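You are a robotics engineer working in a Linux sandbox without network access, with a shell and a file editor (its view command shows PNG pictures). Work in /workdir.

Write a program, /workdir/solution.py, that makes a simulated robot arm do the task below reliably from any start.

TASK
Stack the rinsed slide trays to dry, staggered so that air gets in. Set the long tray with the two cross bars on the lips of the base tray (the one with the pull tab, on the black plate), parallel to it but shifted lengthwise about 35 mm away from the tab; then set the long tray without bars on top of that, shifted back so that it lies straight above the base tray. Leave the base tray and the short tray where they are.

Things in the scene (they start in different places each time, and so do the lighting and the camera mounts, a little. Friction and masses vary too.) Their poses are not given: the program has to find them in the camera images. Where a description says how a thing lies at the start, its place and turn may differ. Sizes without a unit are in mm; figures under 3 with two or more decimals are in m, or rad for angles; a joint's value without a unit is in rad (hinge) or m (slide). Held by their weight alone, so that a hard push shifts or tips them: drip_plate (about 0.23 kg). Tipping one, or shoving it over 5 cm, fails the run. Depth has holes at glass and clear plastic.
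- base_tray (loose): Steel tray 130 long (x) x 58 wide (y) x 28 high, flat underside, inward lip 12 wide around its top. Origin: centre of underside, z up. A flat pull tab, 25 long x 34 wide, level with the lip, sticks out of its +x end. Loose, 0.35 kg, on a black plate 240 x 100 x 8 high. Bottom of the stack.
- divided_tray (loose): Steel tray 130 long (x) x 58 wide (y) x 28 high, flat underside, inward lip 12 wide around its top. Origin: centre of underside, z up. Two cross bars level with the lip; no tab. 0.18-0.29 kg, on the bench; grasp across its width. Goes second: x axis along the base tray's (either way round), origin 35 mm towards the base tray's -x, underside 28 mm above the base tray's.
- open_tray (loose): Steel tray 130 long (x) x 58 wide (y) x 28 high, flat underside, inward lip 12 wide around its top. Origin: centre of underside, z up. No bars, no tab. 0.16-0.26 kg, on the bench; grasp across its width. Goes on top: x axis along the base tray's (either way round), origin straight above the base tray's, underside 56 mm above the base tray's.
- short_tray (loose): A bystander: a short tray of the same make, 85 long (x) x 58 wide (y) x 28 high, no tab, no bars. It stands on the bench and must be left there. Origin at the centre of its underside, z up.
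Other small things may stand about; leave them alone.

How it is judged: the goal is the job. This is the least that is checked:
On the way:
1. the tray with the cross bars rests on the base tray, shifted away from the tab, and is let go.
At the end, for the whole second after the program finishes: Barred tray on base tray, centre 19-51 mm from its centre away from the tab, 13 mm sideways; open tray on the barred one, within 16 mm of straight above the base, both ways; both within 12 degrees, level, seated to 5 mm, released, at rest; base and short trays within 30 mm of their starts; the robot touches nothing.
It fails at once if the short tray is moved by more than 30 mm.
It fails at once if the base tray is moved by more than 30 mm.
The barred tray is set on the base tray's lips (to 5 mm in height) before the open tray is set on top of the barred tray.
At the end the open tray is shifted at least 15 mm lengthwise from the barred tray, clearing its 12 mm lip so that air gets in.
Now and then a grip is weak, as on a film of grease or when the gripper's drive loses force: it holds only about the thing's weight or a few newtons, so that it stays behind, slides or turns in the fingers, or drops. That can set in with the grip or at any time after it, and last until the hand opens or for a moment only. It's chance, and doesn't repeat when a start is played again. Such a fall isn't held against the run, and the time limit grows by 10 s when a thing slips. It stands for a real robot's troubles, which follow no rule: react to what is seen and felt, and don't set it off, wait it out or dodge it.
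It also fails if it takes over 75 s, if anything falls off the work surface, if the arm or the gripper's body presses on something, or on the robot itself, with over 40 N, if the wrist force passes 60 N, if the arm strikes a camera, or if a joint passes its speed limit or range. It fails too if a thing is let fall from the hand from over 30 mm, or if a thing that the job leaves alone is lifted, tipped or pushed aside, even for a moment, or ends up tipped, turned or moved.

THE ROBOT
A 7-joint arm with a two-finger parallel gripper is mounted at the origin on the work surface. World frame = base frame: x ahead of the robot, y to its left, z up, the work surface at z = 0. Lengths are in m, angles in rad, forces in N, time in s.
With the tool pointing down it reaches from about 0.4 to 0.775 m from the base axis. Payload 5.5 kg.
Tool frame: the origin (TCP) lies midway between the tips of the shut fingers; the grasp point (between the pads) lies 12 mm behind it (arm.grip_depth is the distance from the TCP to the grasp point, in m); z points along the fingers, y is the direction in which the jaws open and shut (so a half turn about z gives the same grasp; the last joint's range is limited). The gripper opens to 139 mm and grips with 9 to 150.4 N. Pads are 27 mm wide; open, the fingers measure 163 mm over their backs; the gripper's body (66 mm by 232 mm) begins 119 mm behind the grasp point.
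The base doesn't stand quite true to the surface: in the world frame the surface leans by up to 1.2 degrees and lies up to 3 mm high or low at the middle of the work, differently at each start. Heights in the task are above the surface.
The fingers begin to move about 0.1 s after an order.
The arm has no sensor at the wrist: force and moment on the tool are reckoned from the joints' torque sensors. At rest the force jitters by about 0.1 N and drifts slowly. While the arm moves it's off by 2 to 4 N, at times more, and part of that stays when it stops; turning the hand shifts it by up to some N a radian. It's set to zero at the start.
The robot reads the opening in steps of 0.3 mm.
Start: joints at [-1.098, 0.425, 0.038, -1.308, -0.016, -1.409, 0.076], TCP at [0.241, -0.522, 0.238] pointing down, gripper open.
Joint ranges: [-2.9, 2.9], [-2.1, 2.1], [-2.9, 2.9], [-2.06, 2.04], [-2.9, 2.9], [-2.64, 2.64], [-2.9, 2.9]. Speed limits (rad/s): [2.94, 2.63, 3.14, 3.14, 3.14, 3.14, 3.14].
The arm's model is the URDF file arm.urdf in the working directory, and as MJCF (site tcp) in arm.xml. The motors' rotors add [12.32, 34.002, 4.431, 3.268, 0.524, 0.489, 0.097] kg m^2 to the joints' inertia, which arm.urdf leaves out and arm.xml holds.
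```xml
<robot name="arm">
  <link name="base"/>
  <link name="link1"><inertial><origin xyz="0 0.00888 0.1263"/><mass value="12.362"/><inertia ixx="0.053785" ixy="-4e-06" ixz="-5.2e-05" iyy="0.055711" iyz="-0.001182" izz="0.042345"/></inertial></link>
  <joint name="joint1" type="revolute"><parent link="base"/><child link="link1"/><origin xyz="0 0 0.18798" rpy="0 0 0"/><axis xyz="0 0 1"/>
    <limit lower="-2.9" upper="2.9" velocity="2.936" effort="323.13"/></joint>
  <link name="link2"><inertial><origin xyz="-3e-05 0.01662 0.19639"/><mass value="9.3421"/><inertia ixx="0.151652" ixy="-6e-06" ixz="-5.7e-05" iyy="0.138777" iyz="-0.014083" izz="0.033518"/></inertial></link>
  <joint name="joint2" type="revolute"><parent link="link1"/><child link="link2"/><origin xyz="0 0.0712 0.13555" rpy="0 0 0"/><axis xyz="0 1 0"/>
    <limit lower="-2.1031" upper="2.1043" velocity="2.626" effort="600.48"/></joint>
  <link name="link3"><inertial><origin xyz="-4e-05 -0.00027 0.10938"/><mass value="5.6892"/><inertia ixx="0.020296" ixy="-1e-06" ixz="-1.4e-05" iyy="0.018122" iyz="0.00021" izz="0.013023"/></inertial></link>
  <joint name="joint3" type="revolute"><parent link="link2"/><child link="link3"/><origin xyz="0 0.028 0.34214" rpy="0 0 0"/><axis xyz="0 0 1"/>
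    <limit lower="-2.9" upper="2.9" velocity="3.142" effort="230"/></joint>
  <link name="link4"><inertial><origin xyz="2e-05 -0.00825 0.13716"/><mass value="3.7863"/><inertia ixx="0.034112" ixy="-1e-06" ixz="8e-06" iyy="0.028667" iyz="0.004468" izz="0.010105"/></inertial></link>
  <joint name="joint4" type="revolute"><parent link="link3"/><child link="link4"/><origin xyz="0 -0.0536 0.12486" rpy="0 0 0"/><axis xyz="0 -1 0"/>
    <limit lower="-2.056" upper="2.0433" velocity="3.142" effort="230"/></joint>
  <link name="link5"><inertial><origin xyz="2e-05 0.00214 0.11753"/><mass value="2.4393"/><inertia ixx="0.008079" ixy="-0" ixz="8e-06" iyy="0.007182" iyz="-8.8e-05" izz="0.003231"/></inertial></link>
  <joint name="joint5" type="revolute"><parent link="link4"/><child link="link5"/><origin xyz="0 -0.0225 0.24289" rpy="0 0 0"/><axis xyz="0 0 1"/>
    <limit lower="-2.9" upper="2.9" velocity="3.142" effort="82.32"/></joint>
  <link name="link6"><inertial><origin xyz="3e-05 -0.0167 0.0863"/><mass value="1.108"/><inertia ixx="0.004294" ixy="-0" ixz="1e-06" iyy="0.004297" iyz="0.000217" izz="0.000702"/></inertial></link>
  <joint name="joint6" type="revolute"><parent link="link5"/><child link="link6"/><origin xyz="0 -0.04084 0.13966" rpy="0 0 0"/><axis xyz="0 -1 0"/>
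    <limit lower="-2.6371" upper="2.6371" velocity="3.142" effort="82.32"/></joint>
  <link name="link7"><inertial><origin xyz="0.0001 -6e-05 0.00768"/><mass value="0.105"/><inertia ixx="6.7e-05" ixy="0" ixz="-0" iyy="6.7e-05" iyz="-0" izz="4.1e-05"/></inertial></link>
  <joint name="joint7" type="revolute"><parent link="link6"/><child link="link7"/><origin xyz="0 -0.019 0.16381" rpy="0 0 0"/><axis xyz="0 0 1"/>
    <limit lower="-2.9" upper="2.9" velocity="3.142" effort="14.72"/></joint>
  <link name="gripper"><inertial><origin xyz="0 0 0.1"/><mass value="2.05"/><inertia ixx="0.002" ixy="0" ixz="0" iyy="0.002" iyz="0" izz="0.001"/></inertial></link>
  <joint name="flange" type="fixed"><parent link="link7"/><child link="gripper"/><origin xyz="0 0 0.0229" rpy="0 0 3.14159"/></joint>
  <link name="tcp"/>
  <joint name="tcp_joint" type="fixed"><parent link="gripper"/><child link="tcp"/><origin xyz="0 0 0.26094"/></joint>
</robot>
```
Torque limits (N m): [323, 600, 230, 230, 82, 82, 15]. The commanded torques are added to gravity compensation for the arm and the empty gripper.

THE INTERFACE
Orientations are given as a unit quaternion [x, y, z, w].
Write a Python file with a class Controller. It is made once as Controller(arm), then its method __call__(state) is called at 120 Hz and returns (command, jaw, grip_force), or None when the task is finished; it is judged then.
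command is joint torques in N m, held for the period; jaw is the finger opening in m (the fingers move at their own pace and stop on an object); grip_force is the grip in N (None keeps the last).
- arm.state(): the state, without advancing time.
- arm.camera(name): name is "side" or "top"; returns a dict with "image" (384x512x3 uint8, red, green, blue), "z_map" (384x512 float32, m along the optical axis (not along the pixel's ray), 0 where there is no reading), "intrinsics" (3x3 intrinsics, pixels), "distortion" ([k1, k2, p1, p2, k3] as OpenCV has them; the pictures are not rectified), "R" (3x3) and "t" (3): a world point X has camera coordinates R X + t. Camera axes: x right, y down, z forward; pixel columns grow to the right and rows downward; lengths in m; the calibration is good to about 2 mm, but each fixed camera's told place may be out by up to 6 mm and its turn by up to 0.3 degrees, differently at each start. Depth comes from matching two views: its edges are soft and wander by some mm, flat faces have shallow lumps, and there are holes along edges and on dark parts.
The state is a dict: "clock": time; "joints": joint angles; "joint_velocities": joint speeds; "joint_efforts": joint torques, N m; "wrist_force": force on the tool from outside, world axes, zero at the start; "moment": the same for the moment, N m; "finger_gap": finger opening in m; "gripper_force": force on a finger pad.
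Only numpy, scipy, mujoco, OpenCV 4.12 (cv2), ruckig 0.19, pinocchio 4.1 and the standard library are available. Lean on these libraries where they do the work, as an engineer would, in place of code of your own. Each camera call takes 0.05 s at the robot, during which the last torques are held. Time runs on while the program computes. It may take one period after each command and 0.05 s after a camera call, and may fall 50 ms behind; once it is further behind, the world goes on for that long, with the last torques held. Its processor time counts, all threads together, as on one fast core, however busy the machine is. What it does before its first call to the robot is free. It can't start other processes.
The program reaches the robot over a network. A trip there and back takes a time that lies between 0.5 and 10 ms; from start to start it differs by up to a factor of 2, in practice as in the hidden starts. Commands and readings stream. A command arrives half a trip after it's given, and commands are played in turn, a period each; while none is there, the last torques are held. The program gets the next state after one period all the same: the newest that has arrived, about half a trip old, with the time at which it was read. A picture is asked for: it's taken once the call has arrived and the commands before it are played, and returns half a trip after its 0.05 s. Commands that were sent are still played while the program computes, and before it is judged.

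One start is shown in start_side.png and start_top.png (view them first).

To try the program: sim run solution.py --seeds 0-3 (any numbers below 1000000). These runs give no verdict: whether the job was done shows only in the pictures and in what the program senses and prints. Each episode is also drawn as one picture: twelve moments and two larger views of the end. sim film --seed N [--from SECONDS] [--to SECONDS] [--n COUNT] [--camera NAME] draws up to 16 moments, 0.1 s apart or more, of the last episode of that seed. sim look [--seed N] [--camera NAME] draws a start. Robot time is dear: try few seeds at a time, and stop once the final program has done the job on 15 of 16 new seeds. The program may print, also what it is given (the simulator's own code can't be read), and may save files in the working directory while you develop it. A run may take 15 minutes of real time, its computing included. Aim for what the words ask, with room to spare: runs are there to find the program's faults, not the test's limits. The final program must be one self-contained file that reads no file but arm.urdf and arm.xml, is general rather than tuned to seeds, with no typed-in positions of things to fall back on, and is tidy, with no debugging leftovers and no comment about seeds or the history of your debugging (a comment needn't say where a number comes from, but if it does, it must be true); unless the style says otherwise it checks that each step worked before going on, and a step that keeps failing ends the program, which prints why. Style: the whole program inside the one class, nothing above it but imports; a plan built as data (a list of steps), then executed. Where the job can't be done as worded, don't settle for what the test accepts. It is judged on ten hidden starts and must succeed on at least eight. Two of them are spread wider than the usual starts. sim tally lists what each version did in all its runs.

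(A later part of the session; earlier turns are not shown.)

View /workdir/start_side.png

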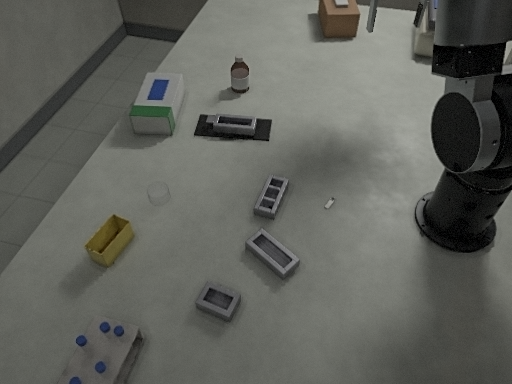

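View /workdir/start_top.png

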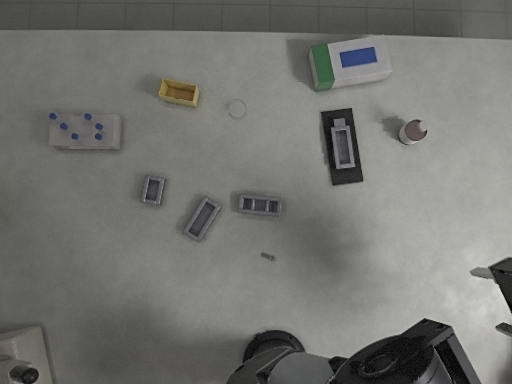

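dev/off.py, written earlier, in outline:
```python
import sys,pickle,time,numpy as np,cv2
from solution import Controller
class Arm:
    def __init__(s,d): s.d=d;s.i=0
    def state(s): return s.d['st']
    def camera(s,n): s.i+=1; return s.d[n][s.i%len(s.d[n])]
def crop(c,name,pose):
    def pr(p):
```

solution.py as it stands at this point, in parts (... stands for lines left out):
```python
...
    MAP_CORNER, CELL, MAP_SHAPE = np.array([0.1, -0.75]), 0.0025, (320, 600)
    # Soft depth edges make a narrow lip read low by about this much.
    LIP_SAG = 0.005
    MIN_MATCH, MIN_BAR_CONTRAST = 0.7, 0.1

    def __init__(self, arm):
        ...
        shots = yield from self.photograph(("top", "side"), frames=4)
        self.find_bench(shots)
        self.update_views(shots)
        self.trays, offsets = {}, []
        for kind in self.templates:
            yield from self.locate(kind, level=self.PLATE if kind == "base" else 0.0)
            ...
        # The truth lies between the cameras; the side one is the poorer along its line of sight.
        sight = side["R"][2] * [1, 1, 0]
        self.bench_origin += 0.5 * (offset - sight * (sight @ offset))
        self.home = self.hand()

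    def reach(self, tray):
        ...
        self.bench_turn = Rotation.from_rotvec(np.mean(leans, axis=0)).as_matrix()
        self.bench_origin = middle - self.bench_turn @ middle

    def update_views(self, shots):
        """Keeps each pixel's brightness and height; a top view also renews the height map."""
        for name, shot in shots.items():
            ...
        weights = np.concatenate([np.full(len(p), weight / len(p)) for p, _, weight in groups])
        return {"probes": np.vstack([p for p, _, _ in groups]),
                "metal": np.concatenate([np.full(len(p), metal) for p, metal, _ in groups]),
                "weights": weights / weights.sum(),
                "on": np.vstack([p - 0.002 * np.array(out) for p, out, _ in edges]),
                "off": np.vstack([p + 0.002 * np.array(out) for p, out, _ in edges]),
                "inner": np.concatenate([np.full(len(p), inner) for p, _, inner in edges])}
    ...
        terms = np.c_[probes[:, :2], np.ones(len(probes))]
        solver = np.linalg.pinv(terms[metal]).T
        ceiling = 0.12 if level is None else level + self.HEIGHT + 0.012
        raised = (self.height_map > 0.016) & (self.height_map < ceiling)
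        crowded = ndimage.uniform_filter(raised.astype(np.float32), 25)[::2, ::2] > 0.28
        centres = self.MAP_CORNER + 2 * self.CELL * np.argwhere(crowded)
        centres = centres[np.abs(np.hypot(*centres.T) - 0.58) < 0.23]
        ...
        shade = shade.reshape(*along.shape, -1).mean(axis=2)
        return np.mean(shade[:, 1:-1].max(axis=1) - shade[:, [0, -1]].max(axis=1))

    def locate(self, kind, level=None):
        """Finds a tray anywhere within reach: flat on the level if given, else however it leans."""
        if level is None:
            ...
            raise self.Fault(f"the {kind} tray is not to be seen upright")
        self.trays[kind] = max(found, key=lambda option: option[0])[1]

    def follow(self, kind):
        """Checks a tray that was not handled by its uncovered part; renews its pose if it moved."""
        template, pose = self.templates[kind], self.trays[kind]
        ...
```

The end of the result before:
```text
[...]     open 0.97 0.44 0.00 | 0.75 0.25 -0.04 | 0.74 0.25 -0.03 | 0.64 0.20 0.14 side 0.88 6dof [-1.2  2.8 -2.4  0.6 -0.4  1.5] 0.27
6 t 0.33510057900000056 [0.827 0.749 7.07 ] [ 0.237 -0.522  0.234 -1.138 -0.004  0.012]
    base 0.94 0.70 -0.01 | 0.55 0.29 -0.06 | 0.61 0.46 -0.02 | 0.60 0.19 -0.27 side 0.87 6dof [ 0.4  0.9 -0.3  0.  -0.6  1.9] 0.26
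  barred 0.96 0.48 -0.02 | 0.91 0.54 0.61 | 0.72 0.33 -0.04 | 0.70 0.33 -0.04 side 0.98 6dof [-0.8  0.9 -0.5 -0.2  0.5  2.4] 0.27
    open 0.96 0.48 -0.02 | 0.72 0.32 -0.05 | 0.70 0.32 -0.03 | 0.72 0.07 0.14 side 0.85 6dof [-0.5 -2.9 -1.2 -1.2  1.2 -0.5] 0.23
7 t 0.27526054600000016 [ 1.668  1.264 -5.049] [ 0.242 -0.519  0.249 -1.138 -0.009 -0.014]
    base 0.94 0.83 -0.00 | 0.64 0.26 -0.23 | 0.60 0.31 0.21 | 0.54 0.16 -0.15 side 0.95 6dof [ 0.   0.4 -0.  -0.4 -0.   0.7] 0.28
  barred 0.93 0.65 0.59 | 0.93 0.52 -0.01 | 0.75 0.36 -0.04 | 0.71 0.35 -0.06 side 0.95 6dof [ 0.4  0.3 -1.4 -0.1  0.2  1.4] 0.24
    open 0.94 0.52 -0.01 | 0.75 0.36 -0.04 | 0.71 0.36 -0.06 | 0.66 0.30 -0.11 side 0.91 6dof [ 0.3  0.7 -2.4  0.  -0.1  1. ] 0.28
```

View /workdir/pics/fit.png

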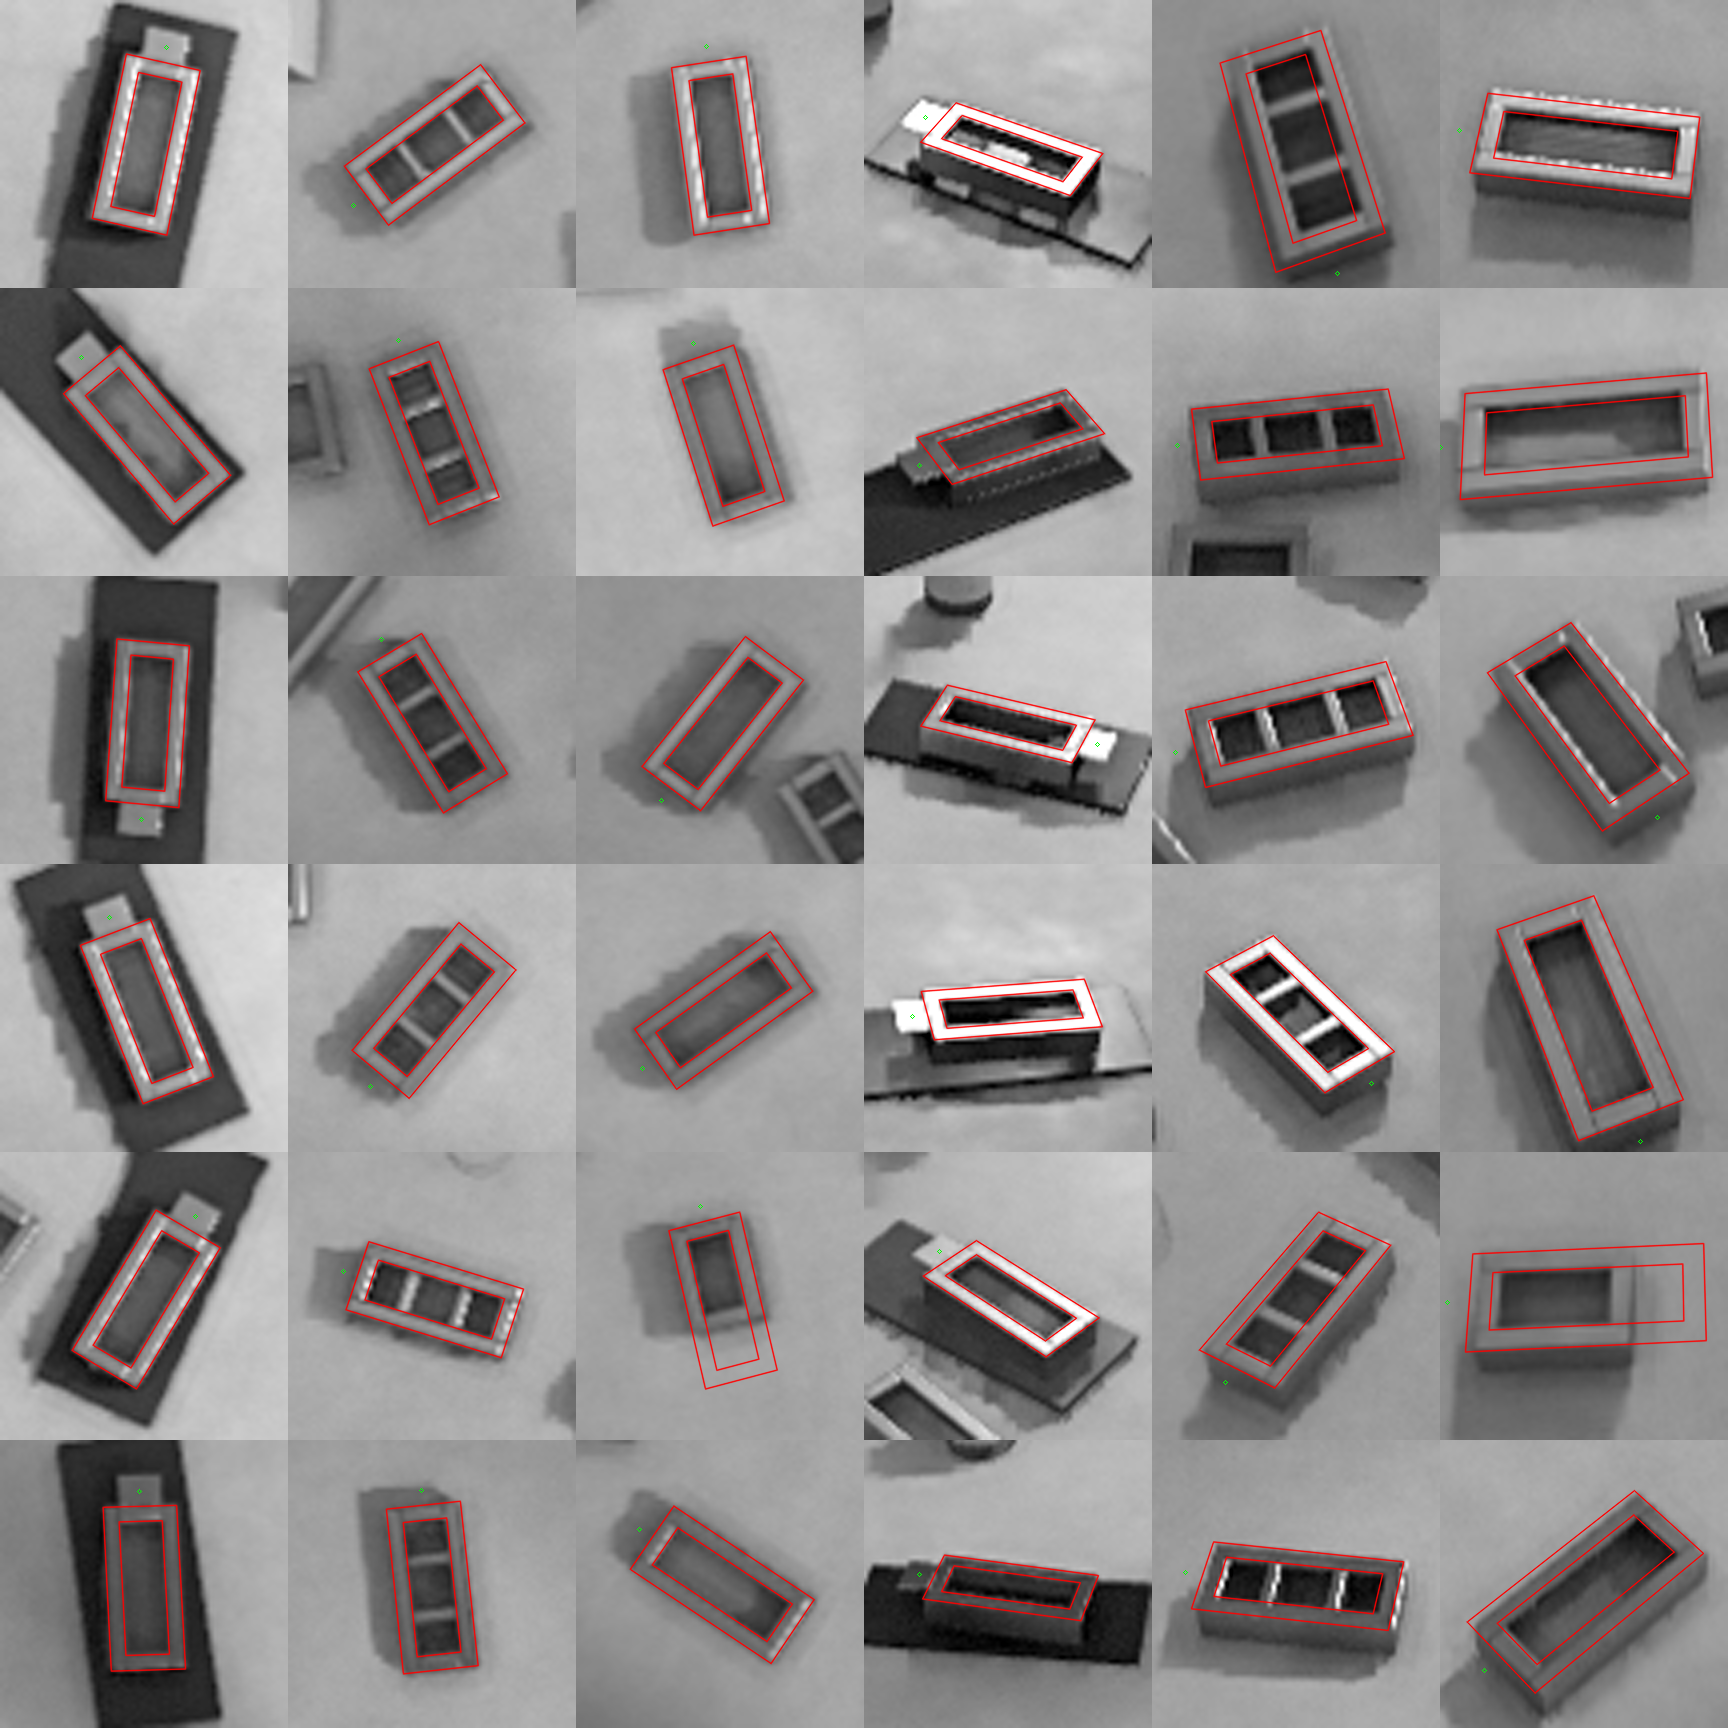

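```bash
cd /workdir; cat dev/hdr.py > dev/p2.py; cat >> dev/p2.py <<'E'
rep("(self.height_map > 0.016)","(self.height_map > 0.012)")
rep("[::2, ::2] > 0.28","[::2, ::2] > 0.2")
rep("MIN_MATCH, MIN_BAR_CONTRAST = 0.7, 0.1","MIN_MATCH, MIN_LIP_MATCH, MIN_BAR_CONTRAST = 0.75, 0.3, 0.18")
between("        self.trays, offsets","        self.home = self.hand()",'''        self.trays, seen = {}, []
        for kind in self.templates:
            yield from self.locate(kind, level=self.PLATE if kind == "base" else 0.0)
            seen.append(self.fit(kind, self.trays[kind], [0.024, 0.024, 0, 0.02, 0, 0], ["side"]))
        self.reconcile_cameras(np.array(list(self.trays.values())), np.array(seen))
''')
rep('''    def update_views(''','''    def reconcile_cameras(self, from_top, from_side):
        """Corrects the side camera so that it sees the trays where the top camera does."""
        ends = self.grid([-self.LENGTH / 2, self.LENGTH / 2], 0.0, 0.0)
        top, side = (self.transform(poses, ends)[..., :2].reshape(-1, 2).astype(np.float32)
                     for poses in (from_top, from_side))
        similarity, agree = cv2.estimateAffinePartial2D(top, side, ransacReprojThreshold=0.008)
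        if not agree.all():
            raise self.Fault("the cameras disagree about the trays")
        scale = np.hypot(*similarity[:, 0])
        turn = Rotation.from_euler("z", np.arctan2(similarity[1, 0], similarity[0, 0]))
        camera = self.cameras["side"]
        camera["t"] = (camera["t"] + camera["R"][:, :2] @ similarity[:, 2]) / scale
        camera["R"] = camera["R"] @ turn.as_matrix()
        camera["scale"] /= scale
        # The truth lies between the cameras; the side one is the poorer along its line of sight.
        offset, sight = np.mean(from_side - from_top, axis=0)[:3], camera["R"][2] * [1, 1, 0]
        self.bench_origin += 0.5 * (offset - sight * (sight @ offset))

    def update_views(''')
rep('''                "weights": weights / weights.sum(),''','''                "weights": weights / weights.sum(),
                "group": np.repeat(np.arange(len(groups)), [len(p) for p, _, _ in groups]),''')
between("    def locate(","    def follow(",'''    def is_tray(self, kind, pose):
        """Whether the top view shows this kind of tray at the pose, with no lip missing."""
        template = self.templates[kind]
        lips = [template["group"] == group for group in set(template["group"][template["metal"]])]
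        return (self.match(kind, pose, "top") > self.MIN_MATCH
                and all(self.match(kind, pose, "top", lip) > self.MIN_LIP_MATCH for lip in lips)
                and (self.bar_contrast(pose) > self.MIN_BAR_CONTRAST) == (kind == "barred"))

    def refine(self, kind, guess, flat):
        """Fits a tray; one that lies about flat on the bench, plate or a tray is fitted as flat."""
        if not flat:
            guess = self.fit(kind, guess, [0.012, 0.010, 0.008, 0.14, 0.12, 0.2], ["top", "side"])
        levels = np.add.outer([0, self.PLATE], self.HEIGHT * np.arange(3)).ravel()
        level = levels[np.abs(levels - guess[2]).argmin()]
        if abs(level - guess[2]) > 0.006 or abs(guess[4]) > 0.07 or abs(guess[5]) > 0.16:
            return guess
        guess = np.r_[self.shifted(guess, [0, 0, self.HEIGHT])[:2], level, guess[3], 0, 0]
        return self.fit(kind, guess, [0.012, 0.010, 0, 0.14, 0, 0], ["top"])

    def locate(self, kind, level=None):
        """Finds a tray anywhere within reach: flat on the level if given, else however it leans."""
        yield from self.hold(0.05)
        found = []
        for guess in self.search(kind, level):
            yield from self.hold(0.03)
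            pose = self.refine(kind, guess, flat=level is not None)
            if self.is_tray(kind, pose):
                found.append(pose)
        if not found:
            raise self.Fault(f"the {kind} tray is not to be seen upright")
        found = np.array(found)
        scores = self.match(kind, found, "top") + 0.5 * self.sharpness(kind, found, "top")
        self.trays[kind] = found[scores.argmax()]

''')
open('solution.py','w').write(s)
E
python3 dev/p2.py; OMP_NUM_THREADS=1 python3 dev/off.py
cat > dev/dbg_tail.py <<'E'


Base = Controller
import pickle
class Controller(Base):
    def __init__(s, arm):
        np.set_printoptions(precision=1,suppress=True,linewidth=170)
        s.log=[]; s.shots=[]; s.stage=''
        for n in 'survey reach grip lift carry set_down release look inspect'.split():
            setattr(s,n,s.wrapstep(n))
        super().__init__(arm)
    def wrapstep(s,n):
        f=getattr(s,n)
        def g(t):
            s.stage=n
            yield from f(t)
            U=[1e3,1e3,1e3,57.3,57.3,57.3];st=s.state
            if n=='survey': print('%.1f'%st['clock'],{k:v*U for k,v in s.trays.items()})
            if n in('grip','set_down'): print('%.1f'%st['clock'],n,t,'z %.1f'%(s.hand()[2]*1e3),'gap %.1f/%.0f'%(st['finger_gap']*1e3,s.opening*1e3),'gf %.1f'%st['gripper_force'],s.force)
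            if n=='look': print('%.1f'%st['clock'],n,{k:s.offset(s.trays[k],s.goal(k))*U for k in s.layers_up_to(t)},'m %.2f'%s.match(t,s.trays[t],'top'),'bar %.2f'%s.bar_contrast(s.trays[t]))
        g.__name__=n
        return g
    def follow(s,k):
        p=s.trays[k].copy(); pr=s.uncovered(p,s.templates[k]['probes'])
        if .1<pr.mean()<.9: print('    follow',k,'%.2f %.2f'%(pr.mean(),s.match(k,p,'top',pr)))
        yield from super().follow(k)
        if (p!=s.trays[k]).any(): print('    MOVED',k,s.offset(s.trays[k],p)*[1e3,1e3,1e3,57,57,57])
    def fit(s,k,g,span,names,*a):
        r=super().fit(k,g,span,names,*a)
        if s.stage in('lift','carry'): print('    inhand',s.stage,s.offset(r,g)*[1e3,1e3,1e3,57,57,57],'%.2f %.2f'%(s.match(k,g,'side'),s.match(k,r,'side')))
        return r
    def update_views(s,shots):
        super().update_views(shots)
        s.shots.append((s.state['clock'],s.stage,shots,dict(s.trays),s.hand()))
    def __call__(s,st):
        r=super().__call__(st)
        s.log.append(np.r_[st['clock'],st['joints'],s.joints,st['wrist_force'],st['finger_gap'],st['gripper_force'],st['moment']])
        if r is None:
            f='/workdir/data/r_%d.pkl'%int(abs(s.shots[0][2]['top']['t'][0])*1e7)
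            pickle.dump(dict(log=np.array(s.log),shots=s.shots,cameras=s.cameras,trays=s.trays),open(f,'wb'));print(f)
        return r
E
cat > dev/run.sh <<'E'
cd /workdir; cat solution.py dev/dbg_tail.py $2 > dev/dbg.py; sim run dev/dbg.py --seeds $1
E
time sh dev/run.sh 0-1
```

```text
0 t 0.45606007400000004 [-3.698  0.147  2.248] [ 0.244 -0.519  0.243 -1.138 -0.011 -0.001]
    base 0.95 0.86 -0.02 | 0.57 0.63 0.59 | 0.56 0.42 -0.34 | 0.54 0.15 -0.04 side 0.86 6dof [ 0.2 -0.   0.   0.   0.   0. ] 0.39
  barred 0.96 0.71 0.59 | 0.93 0.71 -0.01 | 0.74 0.45 0.13 | 0.70 0.36 -0.10 side 0.96 6dof [-0.4 -0.1  0.   0.   0.   0. ] 0.29
    open 0.93 0.72 -0.01 | 0.70 0.35 -0.09 | 0.68 0.37 -0.13 | 0.68 0.24 -0.33 side 0.94 6dof [ 0.2  0.   0.  -0.2  0.   0. ] 0.33
1 t 0.4678992690000001 [ 1.082 -1.66  10.387] [ 0.236 -0.52   0.232 -1.138 -0.007  0.017]
    base 0.94 0.71 -0.01 | 0.60 0.41 -0.03 | 0.66 0.27 -0.15 | 0.59 0.10 -0.02 side 0.87 6dof [0.  0.  0.  0.1 0.  0. ] 0.34
  barred 0.97 0.43 -0.03 | 0.92 0.53 0.60 | 0.74 0.27 -0.05 | 0.73 0.34 0.10 side 0.94 6dof [-0.   0.3  0.   0.5  0.   0. ] 0.29
    open 0.97 0.42 -0.03 | 0.74 0.27 -0.05 | 0.74 0.29 -0.05 | 0.68 0.25 -0.15 side 0.94 6dof [-0.2 -0.1  0.  -0.4  0.   0. ] 0.28
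2 t 0.5082246559999999 [ 0.806  2.349 -3.956] [ 0.242 -0.52   0.248 -1.138 -0.009 -0.012]
    base 0.89 0.81 0.00 | 0.11 0.16 -0.02 | 0.21 0.30 -0.09 | 0.56 0.33 -0.00 side 0.89 6dof [ 0.   0.1  0.  -0.   0.   0. ] 0.39
  barred 0.96 0.63 0.57 | 0.95 0.63 -0.02 | 0.60 0.29 0.16 | 0.75 0.41 0.05 side 0.94 6dof [ 0.1 -0.1  0.   0.2  0.   0. ] 0.3
    open 0.95 0.64 -0.02 | 0.67 0.24 -0.08 | 0.70 0.36 -0.08 | 0.72 0.36 -0.06 side 0.94 6dof [-0.1 -0.   0.  -0.1  0.   0. ] 0.34
3 t 0.46524719899999933 [  0.086   1.036 -10.309] [ 0.246 -0.522  0.244 -1.138  0.008 -0.017]
    base 0.87 0.87 -0.02 | 0.62 0.16 -0.16 | 0.53 0.17 -0.35 | 0.50 0.38 0.33 side 0.89 6dof [ 0.2 -0.1  0.  -0.1  0.   0. ] 0.33
  barred 0.96 0.42 -0.02 | 0.93 0.65 0.53 | 0.75 0.41 -0.07 | 0.74 0.41 -0.02 side 0.94 6dof [-0.2  0.   0.   0.   0.   0. ] 0.27
    open 0.96 0.43 -0.02 | 0.75 0.40 -0.06 | 0.74 0.40 -0.02 | 0.67 0.23 -0.18 side 0.96 6dof [-0.2 -0.   0.  -0.   0.   0. ] 0.3
4 t 0.4404448589999994 [2.186 1.342 7.488] [ 0.236 -0.524  0.232 -1.138 -0.001  0.014]
    base 0.93 0.86 0.01 | 0.53 0.20 -0.17 | 0.55 0.19 -0.15 | 0.53 0.23 -0.04 side 0.91 6dof [ 0.5 -0.2  0.   0.2  0.   0. ] 0.33
  barred 0.86 0.72 0.82 | 0.86 0.61 -0.01 | 0.75 0.31 -0.09 | 0.76 0.33 -0.12 side 0.97 6dof [-0.1  0.   0.  -0.2  0.   0. ] 0.32
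    open 0.86 0.63 -0.01 | 0.75 0.31 -0.08 | 0.75 0.33 -0.12 | 0.71 0.16 -0.12 side 0.96 6dof [-61.8 129.1   8.    3.9   0.    0. ] 0.31
5 t 0.47056989100000024 [0.654 0.953 0.43 ] [ 0.24  -0.518  0.247 -1.138 -0.015 -0.007]
    base 0.95 0.63 -0.01 | 0.57 0.16 -0.17 | 0.58 0.15 -0.03 | 0.55 0.17 -0.06 side 0.84 6dof [-0.1 -0.1  0.   0.   0.   0. ] 0.33
  barred 0.97 0.45 0.00 | 0.94 0.58 0.52 | 0.76 0.37 -0.13 | 0.75 0.25 -0.04 side 0.94 6dof [-0.  -0.   0.   0.3  0.   0. ] 0.29
    open 0.97 0.44 0.00 | 0.75 0.25 -0.04 | 0.74 0.25 -0.03 | 0.67 0.24 -0.14 side 0.91 6dof [ 0.2 -0.   0.   0.   0.   0. ] 0.32
6 t 0.4839250970000002 [1.745 1.185 7.07 ] [ 0.236 -0.523  0.234 -1.138 -0.004  0.012]
    base 0.94 0.70 -0.01 | 0.55 0.29 -0.06 | 0.61 0.46 -0.02 | 0.60 0.19 -0.27 side 0.86 6dof [-0.1 -0.1  0.   0.1  0.   0. ] 0.31
  barred 0.96 0.48 -0.02 | 0.91 0.54 0.61 | 0.72 0.33 -0.04 | 0.70 0.33 -0.04 side 0.98 6dof [ 0.1  0.1  0.  -0.   0.   0. ] 0.3
    open 0.96 0.48 -0.02 | 0.72 0.32 -0.05 | 0.70 0.32 -0.03 | 0.72 0.07 0.14 side 0.91 6dof [ 0.1 -0.1  0.  -0.1  0.   0. ] 0.33
7 t 0.4675331500000013 [ 1.646  1.55  -5.049] [ 0.242 -0.519  0.249 -1.138 -0.009 -0.014]
    base 0.94 0.83 -0.00 | 0.64 0.26 -0.23 | 0.55 0.18 -0.23 | 0.54 0.26 -0.24 side 0.95 6dof [ 0.1 -0.1  0.  -0.3  0.   0. ] 0.41
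  barred 0.93 0.65 0.59 | 0.93 0.52 -0.01 | 0.75 0.36 -0.04 | 0.71 0.35 -0.06 side 0.96 6dof [0.  0.1 0.  0.2 0.  0. ] 0.36
    open 0.94 0.52 -0.01 | 0.75 0.36 -0.04 | 0.71 0.36 -0.06 | 0.68 0.27 -0.03 side 0.96 6dof [ 0.   0.   0.  -0.2  0.   0. ] 0.35
seed 0: stopped at 8.62 s: the force at the wrist passed 60 N (8.62 s, 0.3 s of it while the program computed)
  peaks (forces smoothed over 0.04 s; joint_speed as a share of its limit): {'wrist_N': 60.98, 'joint_speed': 0.33}
  printed:
    1.5 {'base': array([ 543.1, -234.9,    8. ,  346.9,    0. ,    0. ]), 'barred': array([601. , 398.4,   0. , 127.5,   0. ,   0. ]), 'open': array([493.6, 229.8,   0. ,   8.1,   0. ,   0. ])}
    6.7 grip barred z 7.0 gap 57.9/89 gf 45.0 [-2.   0.6 -0.3]
        inhand lift [ 0.8 -0.   2.2  0.  -1.4  0. ] 0.66 0.66
seed 1: ran (63.94 s, 2.25 s of it while the program computed)
  peaks (forces smoothed over 0.04 s; joint_speed as a share of its limit): {'wrist_N': 20.19, 'joint_speed': 0.39}
  printed:
    1.6 {'base': array([ 438.2, -168.1,    8. ,   38.4,    0. ,    0. ]), 'barred': array([458.5, 141.5,   0. ,  21.5,   0. ,   0. ]), 'open': array([521.8, 454.4,   0. ,  19. ,   0. ,   0. ])}
    6.2 grip barred z 7.0 gap 57.9/89 gf 45.0 [1.3 7.7 2.1]
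        inhand lift [-0.5  0.  -9.9  0.  -1.4  0. ] 0.41 0.42
    10.3 set_down barred z 43.1 gap 57.9/89 gf 10.0 [-0.1 10.8 12.8]
        follow base 0.23 0.95
    14.2 look {'barred': array([ 4.3,  9.1,  0. , -0.2,  0. ,  0. ])} m 0.91 bar 0.50
    14.4 s: inspect (barred): the barred tray is off by [4. 9. 0.] mm and [-0.  0.  0.] degrees
        follow base 0.23 0.87
    15.8 look {'barred': array([ 4. ,  9.2,  0. , -0.3,  0. ,  0. ])} m 0.90 bar 0.49
    19.8 grip barred z 43.0 gap 57.9/89 gf 45.0 [1.5 7.2 2.3]
        inhand lift [-4.  -0.  -7.5  0.  -1.9  0. ] 0.58 0.42
    22.5 set_down barred z 42.8 gap 57.9/89 gf 10.0 [ 0.1 10.  11.1]
        follow base 0.23 0.92
    26.4 look {'barred': array([ 0.6,  8.9,  0. , -0.1,  0. ,  0. ])} m 0.90 bar 0.45
    26.4 s: inspect (barred): the barred tray is off by [1. 9. 0.] mm and [-0.  0.  0.] degrees
        follow base 0.25 0.85
    27.6 look {'barred': array([ 0.7,  8.8,  0. , -0. ,  0. ,  0. ])} m 0.90 bar 0.45
    31.8 grip barred z 43.0 gap 57.9/89 gf 45.0 [1.5 8.7 1.6]
        inhand lift [-4.6 -0.  -6.6  0.  -1.3  0. ] 0.56 0.47
    34.5 set_down barred z 42.8 gap 57.9/89 gf 10.0 [-0.4  9.9 12.2]
        follow base 0.33 0.93
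    38.4 look {'barred': array([-0.6,  9.1,  0. , -0.3,  0. ,  0. ])} m 0.89 bar 0.43
    38.4 s: inspect (barred): the barred tray is off by [-1.  9.  0.] mm and [-0.  0.  0.] degrees
        follow base 0.33 0.92
    39.7 look {'barred': array([-0.3,  9. ,  0. , -0. ,  0. ,  0. ])} m 0.90 bar 0.43
    43.8 grip barred z 43.0 gap 57.9/89 gf 45.0 [0.3 9.  2.3]
        inhand lift [-5.4  0.  -7.2  0.  -0.6  0. ] 0.56 0.46
    46.5 set_down barred z 42.8 gap 57.9/89 gf 10.0 [-1.2  9.4 11.6]
        follow base 0.33 0.92
    50.4 look {'barred': array([-0.1,  9.1,  0. , -0.4,  0. ,  0. ])} m 0.91 bar 0.45
    50.5 s: inspect (barred): the barred tray is off by [-0.  9.  0.] mm and [-0.  0.  0.] degrees
        follow base 0.28 0.93
    51.8 look {'barred': array([-0.2,  9. ,  0. , -0.7,  0. ,  0. ])} m 0.92 bar 0.45
    55.9 grip barred z 43.0 gap 57.9/89 gf 45.0 [ 1.2 10.5  3.3]
        inhand lift [-3.2 -0.  -6.3  0.  -0.4  0. ] 0.50 0.55
    58.6 set_down barred z 42.8 gap 58.1/89 gf 10.0 [-0.3 11.4 11. ]
        follow base 0.28 0.90
    62.5 look {'barred': array([ 1.5,  9.2,  0. , -0.2,  0. ,  0. ])} m 0.91 bar 0.44
    62.6 s: inspect (barred): the barred tray is off by [1. 9. 0.] mm and [-0.  0.  0.] degrees
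    Giving up: inspect failed 5 times: the barred tray is off by [1. 9. 0.] mm and [-0.  0.  0.] degrees
    /workdir/data/r_511891.pkl
seed 0 drawn, picture: /workdir/pics/film_10_0.png
seed 1 drawn, picture: /workdir/pics/film_10_1.png
2 run

real	0m44.258s
user	0m0.025s
sys	0m0.004s
```

View /workdir/pics/film_10_0.png

```bash
cd /workdir; cat > dev/v3.py <<'E'
import sys;sys.path.insert(0,'dev')
from off import *
r=pickle.load(open(sys.argv[1],'rb'))
c=Controller(Arm(pickle.load(open('data/s0.pkl','rb'))));c.cameras=r['cameras']
rows=[]
for t,st,sh,tr,hand in r['shots'][:5]:
    if st=='survey':continue
    c.update_views(sh);v=c.views['side']
    g=cv2.cvtColor(np.clip((np.exp(v['shade'])-15)*1.3,0,255).astype('u1'),cv2.COLOR_GRAY2BGR)
    h=cv2.applyColorMap(np.clip(np.nan_to_num(v['height']+.01)/.15*255,0,255).astype('u1'),cv2.COLORMAP_TURBO)
    rows.append(np.hstack([g[40:280,170:410],h[40:280,170:410]]))
cv2.imwrite('pics/h.png',cv2.resize(np.vstack([rows[0],rows[-1]]),None,fx=3,fy=3,interpolation=cv2.INTER_CUBIC))
L=r['log']
for l in L[(L[:,0]<15)][::14]:
    print('%.2f'%l[0],((c.forward(l[1:8])[0]-c.forward(l[8:15])[0])*1e3).round(1),(c.forward(l[1:8])[0]*1e3).round(),l[15:18].round(1),'%.1f %.1f'%(l[18]*1e3,l[19]))
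E
python3 dev/v3.py data/r_511891.pkl
```

View /workdir/pics/h.png

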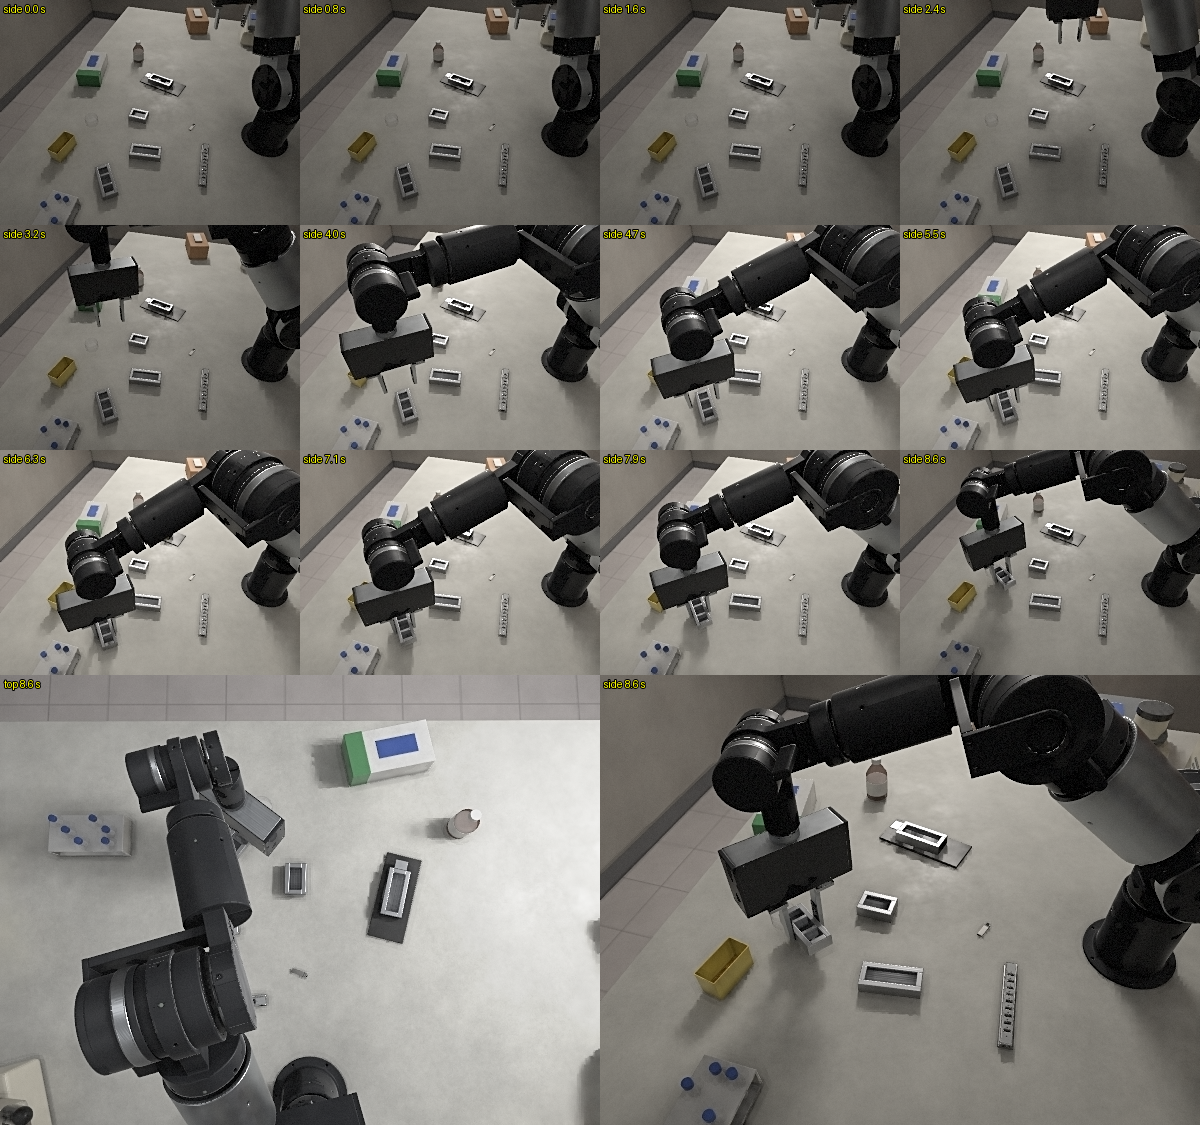

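```text
0.00 [0. 0. 0.] [ 241. -522.  238.] [0. 0. 0.] 138.7 0.0
0.12 [ 0. -0.  0.] [ 241. -522.  238.] [ 0.2 -0.  -0.1] 138.7 0.0
0.49 [-0. -0.  0.] [ 241. -522.  238.] [-0.  -0.2 -0.2] 138.7 0.0
0.92 [-0. -0.  0.] [ 241. -522.  238.] [-0.  -0.1  0. ] 138.7 0.0
1.03 [-0. -0.  0.] [ 241. -522.  238.] [-0.1 -0.   0. ] 138.7 0.0
1.22 [-0. -0.  0.] [ 241. -522.  238.] [-0.1 -0.   0. ] 138.7 0.0
1.33 [-0. -0.  0.] [ 241. -522.  238.] [-0.1  0.1  0. ] 138.7 0.0
1.53 [-0. -0.  0.] [ 241. -522.  238.] [-0.1  0.1  0.1] 138.7 0.0
1.65 [-0.2 -0.2  0.1] [ 242. -521.  238.] [-1.6 -0.8  0.4] 138.7 0.0
1.77 [-0.8  0.3  0.2] [ 251. -515.  237.] [-3.1 -1.7 -0.2] 116.0 0.0
1.88 [-0.4  0.3  0.1] [ 277. -498.  234.] [-1.7 -1.5  0.9] 92.3 0.0
2.00 [0.1 0.4 0. ] [ 317. -467.  228.] [-0.3 -1.2  1.3] 89.3 0.0
2.12 [ 0.2  0.4 -0. ] [ 363. -424.  222.] [ 2.4 -0.4 -0.1] 89.0 0.0
2.23 [-0.   0.1  0. ] [ 404. -374.  215.] [3.5 1.  0.1] 89.0 0.0
2.35 [-0.1  0.1  0. ] [ 440. -319.  209.] [ 4.2  2.4 -1. ] 89.0 0.0
2.47 [-0.  0.  0.] [ 468. -261.  202.] [ 2.9  2.  -0.5] 89.0 0.0
2.58 [-0.  0. -0.] [ 489. -200.  196.] [ 4.   3.8 -0.5] 89.0 0.0
2.70 [-0.  0. -0.] [ 502. -136.  189.] [ 3.4  5.2 -0.1] 89.0 0.0
2.82 [-0.  -0.1  0. ] [507. -72. 183.] [ 4.   5.5 -0.5] 89.0 0.0
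2.93 [ 0.  -0.1  0. ] [504.  -8. 177.] [3.1 6.1 0.4] 89.0 0.0
3.05 [ 0.  -0.1  0. ] [493.  54. 171.] [ 3.6  9.6 -0.1] 89.0 0.0
3.17 [ 0.1 -0.3  0. ] [479. 100. 166.] [ 1.6 10.1 -0.7] 89.0 0.0
3.28 [ 0.1 -0.3  0. ] [468. 128. 163.] [ 0.9 10.5 -0.4] 89.0 0.0
3.40 [ 0.1 -0.3  0. ] [463. 139. 162.] [0.  9.7 0.4] 89.0 0.0
3.52 [ 0.1 -0.4 -0. ] [463. 140. 162.] [1.  8.4 0.1] 89.0 0.0
3.63 [ 0.2 -0.2  0.5] [463. 140. 159.] [1.5 8.3 2. ] 89.0 0.0
3.75 [-0.1  0.3  0.4] [462. 140. 146.] [1.9 9.1 0.9] 89.0 0.0
3.87 [-0.4  1.   0.2] [462. 141. 122.] [1.  8.8 1.3] 89.0 0.0
3.98 [-0.3  0.8  0. ] [461. 141.  92.] [ 1.1  8.  -1.2] 89.0 0.0
4.10 [-0.2  0.6  0. ] [461. 141.  71.] [ 1.6  9.  -3. ] 89.0 0.0
4.22 [-0.   0.3 -0. ] [461. 140.  60.] [ 1.3  7.8 -2.5] 89.0 0.0
4.33 [ 0.   0.2 -0. ] [461. 140.  59.] [ 1.4  8.4 -0.6] 89.0 0.0
4.45 [-0.   0.1 -0.1] [461. 140.  59.] [ 1.3  8.  -0.7] 89.0 0.0
4.57 [-0.   0.1 -0.1] [461. 140.  56.] [ 1.7  8.5 -0.6] 89.0 0.0
4.68 [-0. -0. -0.] [460. 140.  50.] [ 0.9  8.3 -0.2] 89.0 0.0
4.80 [-0.  0.  0.] [460. 140.  44.] [1.8 8.9 0.3] 89.0 0.0
4.92 [-0.  0.  0.] [460. 140.  38.] [1.5 7.6 0.6] 89.0 0.0
5.03 [0. 0. 0.] [460. 140.  33.] [2.  7.6 1. ] 89.0 0.0
5.15 [0. 0. 0.] [460. 140.  27.] [2.  8.4 1.6] 89.0 0.0
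5.27 [-0. -0. -0.] [460. 140.  21.] [1.8 9.4 1.2] 89.0 0.0
5.38 [-0.  0.  0.] [460. 140.  15.] [1.9 8.8 1.4] 89.0 0.0
5.50 [-0. -0. -0.] [460. 140.  10.] [ 1.5  7.9 -0.3] 89.0 0.0
5.62 [-0. -0.  0.] [460. 140.   9.] [1.6 8.2 1.2] 89.0 0.0
5.73 [-0. -0. -0.] [460. 140.   9.] [1.5 8.1 1.3] 82.7 0.0
5.85 [ 0.  -0.1 -0. ] [460. 140.   9.] [0.7 9.2 1.6] 57.9 9.9
5.97 [ 0.  -0.1 -0. ] [460. 140.   9.] [1.3 7.9 2.2] 57.9 45.0
6.08 [ 0.  -0.1 -0. ] [460. 140.   9.] [1.4 7.7 2.2] 57.9 45.0
6.20 [ 0.  -0.1 -0. ] [460. 140.   9.] [1.4 7.8 2.2] 57.9 45.0
6.32 [ 0.5 -0.  -0.9] [460. 140.  10.] [ 0.9  8.7 -4. ] 57.9 45.0
6.43 [ 0.6 -0.4 -0.9] [461. 140.  23.] [ 1.3  8.7 -3.2] 57.9 45.0
6.55 [ 0.4 -0.2 -0.4] [461. 140.  37.] [ 2.8  8.8 -1. ] 57.9 45.0
6.67 [ 0.2 -0.2 -0.3] [461. 140.  42.] [ 2.8  8.6 -1.7] 57.9 45.0
6.78 [ 0.1 -0.2 -0.1] [460. 140.  42.] [ 3.   8.7 -2.4] 57.9 45.0
6.95 [ 0.2 -0.1  0. ] [461. 140.  42.] [ 2.9  8.8 -2.7] 57.9 45.0
7.07 [0.7 0.1 0.5] [461. 137.  43.] [ 3.6  9.9 -2.2] 57.9 45.0
7.18 [-0.9 -0.4  0.6] [457. 122.  43.] [ 1.3 10.2 -2.7] 57.9 45.0
7.30 [-0.7  0.1  0.3] [453.  99.  43.] [ 1.5 10.  -2.9] 57.9 45.0
7.42 [-0.4  0.4  0.1] [447.  68.  42.] [ 0.5  8.4 -2.4] 57.9 45.0
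7.53 [-0.2  0.3  0. ] [440.  36.  42.] [ 0.9  9.1 -2.8] 57.9 45.0
7.65 [-0.1  0.2 -0. ] [433.   5.  43.] [ 1.3  7.8 -3.1] 57.9 45.0
7.77 [ 1.7  0.2 -0.3] [430. -26.  50.] [ 3.1  8.7 -1.7] 57.9 45.0
7.88 [ 0.1  0.1 -0.6] [424. -55.  63.] [ 1.   8.7 -1.9] 57.9 45.0
8.00 [-0.1  0.1 -0.5] [421. -86.  71.] [ 1.9  8.8 -1.1] 57.9 45.0
8.12 [0.2 0.7 0.1] [ 420. -117.   73.] [ 0.4  9.3 -1.3] 57.9 45.0
8.23 [0.3 0.7 0.1] [ 418. -149.   73.] [ 0.7  9.  -2.7] 57.9 45.0
8.35 [0.1 0.3 0.1] [ 416. -174.   73.] [-0.1  6.6 -2.3] 57.9 45.0
8.47 [0.1 0.2 0. ] [ 414. -188.   73.] [-0.3  7.8 -2.1] 57.9 45.0
8.58 [0.  0.1 0. ] [ 413. -191.   73.] [-0.2  9.2 -2.2] 57.9 45.0
8.70 [0. 0. 0.] [ 413. -191.   73.] [-0.2  9.4 -1.9] 57.9 45.0
8.82 [-0.3  0.1  0.4] [ 413. -191.   72.] [ 0.3  9.1 -0.9] 57.9 45.0
8.93 [-0.8  0.2  0.7] [ 412. -191.   69.] [-0.1  9.1 -1.5] 57.9 45.0
9.05 [-0.4  0.   0.4] [ 413. -191.   65.] [ 0.2  9.3 -1.8] 57.9 45.0
9.17 [-0.2 -0.   0.2] [ 413. -191.   62.] [ 0.4  8.2 -1.3] 57.9 45.0
9.28 [-0.1 -0.   0.1] [ 413. -191.   58.] [ 0.2  9.5 -1.8] 57.9 45.0
9.40 [-0.2 -0.1  0. ] [ 413. -192.   55.] [ 0.   9.5 -2.7] 57.9 45.0
9.52 [-0.1 -0.1  0. ] [ 413. -192.   54.] [ 0.5  9.  -1.7] 57.9 45.0
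9.63 [-0.1 -0.1 -0. ] [ 413. -192.   52.] [ 0.4  9.2 -1.6] 57.9 45.0
9.75 [-0.  -0.1  0. ] [ 413. -192.   51.] [ 0.4  9.4 -0.8] 57.9 45.0
9.87 [-0. -0.  0.] [ 413. -191.   49.] [-0.2  9.  -1.6] 57.9 45.0
9.98 [-0. -0. -0.] [ 413. -191.   47.] [-0.6  9.1 -2. ] 57.9 45.0
10.10 [ 0.1 -0.   0.1] [ 413. -192.   46.] [-2.2 11.7 20. ] 57.9 45.0
10.22 [ 0.1 -0.1  0.1] [ 413. -192.   46.] [ 0.1 10.8 12.7] 57.9 10.0
10.33 [ 0.1 -0.1  0.1] [ 413. -192.   46.] [-0.1 10.8 12.7] 57.9 10.0
10.45 [ 0.1 -0.1  0.1] [ 413. -192.   46.] [ 0.  10.9 12.9] 57.9 10.0
10.57 [ 0.  -0.  -0.1] [ 413. -191.   46.] [0.  9.1 0.3] 80.0 0.0
10.68 [ 0.  -0.  -0.1] [ 413. -191.   46.] [0.1 9.  0.5] 88.2 0.0
10.80 [-0.  -0.  -0.1] [ 413. -191.   46.] [0.1 9.  0.5] 89.0 0.0
10.92 [ 0.  -0.  -0.1] [ 413. -191.   46.] [0.2 9.  0.4] 89.0 0.0
11.03 [ 0.4 -0.3 -0.9] [ 413. -192.   47.] [ 0.8  9.6 -2. ] 89.0 0.0
11.15 [ 0.2 -1.  -0.8] [ 413. -192.   60.] [ 0.9  8.3 -2.9] 89.0 0.0
11.27 [ 0.1 -0.6 -0.5] [ 414. -192.   84.] [ 0.6  8.6 -2.9] 89.0 0.0
11.38 [ 0.1 -0.5 -0.2] [ 414. -192.  116.] [2.1 9.9 1.2] 89.0 0.0
11.50 [-0.1 -0.4 -0.2] [ 414. -192.  142.] [1.4 8.7 1.5] 89.0 0.0
11.62 [-0.1 -0.2 -0. ] [ 415. -192.  158.] [0.6 9.2 0.7] 89.0 0.0
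11.73 [-0.1 -0.1  0. ] [ 415. -192.  163.] [ 1.   8.7 -0.7] 89.0 0.0
11.85 [-0.1 -0.   0.1] [ 415. -192.  163.] [ 0.8  9.2 -1.6] 89.0 0.0
11.97 [0.2 0.2 0.4] [ 415. -197.  165.] [ 1.7 10.7 -0.9] 89.0 0.0
12.08 [0.4 0.5 0.3] [ 413. -217.  168.] [ 1.8 10.8 -0.3] 89.0 0.0
12.20 [0.2 0.2 0.1] [ 407. -250.  175.] [ 2.8 10.6 -0.8] 89.0 0.0
12.32 [0.1 0.  0. ] [ 394. -295.  185.] [ 3.4  6.4 -0.5] 89.0 0.0
12.43 [0.1 0.1 0. ] [ 377. -341.  194.] [2.3 4.5 1.8] 89.0 0.0
12.55 [ 0.   0.1 -0. ] [ 354. -386.  204.] [4.1 3.6 0. ] 89.0 0.0
12.67 [ 0.  0. -0.] [ 326. -429.  214.] [3.1 3.6 1.4] 89.0 0.0
12.78 [-0.1 -0.1  0. ] [ 295. -468.  224.] [ 0.   0.8 -0.8] 89.0 0.0
12.90 [-0.  0.  0.] [ 267. -497.  231.] [ 1.1  0.2 -0.4] 89.0 0.0
13.02 [0. 0. 0.] [ 249. -515.  236.] [-0.8 -2.   1.2] 89.0 0.0
13.13 [0. 0. 0.] [ 242. -521.  238.] [-0.5 -0.5  0.6] 89.0 0.0
13.25 [ 0.  -0.   0.1] [ 241. -522.  238.] [0.4 0.5 0.3] 89.0 0.0
13.37 [-0.1 -0.1  0.1] [ 241. -522.  238.] [0.6 0.6 0.3] 89.0 0.0
13.79 [-0.1 -0.1  0.1] [ 241. -522.  238.] [0.6 0.9 0.2] 89.0 0.0
13.91 [-0.1 -0.1  0.1] [ 241. -522.  238.] [0.6 0.6 0.3] 89.0 0.0
14.16 [-0.1 -0.1  0.1] [ 241. -522.  238.] [0.5 0.9 0.3] 89.0 0.0
14.39 [-0.1 -0.1  0.1] [ 241. -522.  238.] [0.6 0.8 0.1] 89.0 0.0
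14.51 [-0.1 -0.1  0.1] [ 241. -522.  238.] [0.5 0.9 0.3] 89.0 0.0
14.62 [-0.1 -0.1  0.1] [ 241. -522.  238.] [0.5 0.8 0.2] 89.0 0.0
14.74 [-0.1 -0.1  0.1] [ 241. -522.  238.] [0.3 0.7 0.4] 89.0 0.0
```

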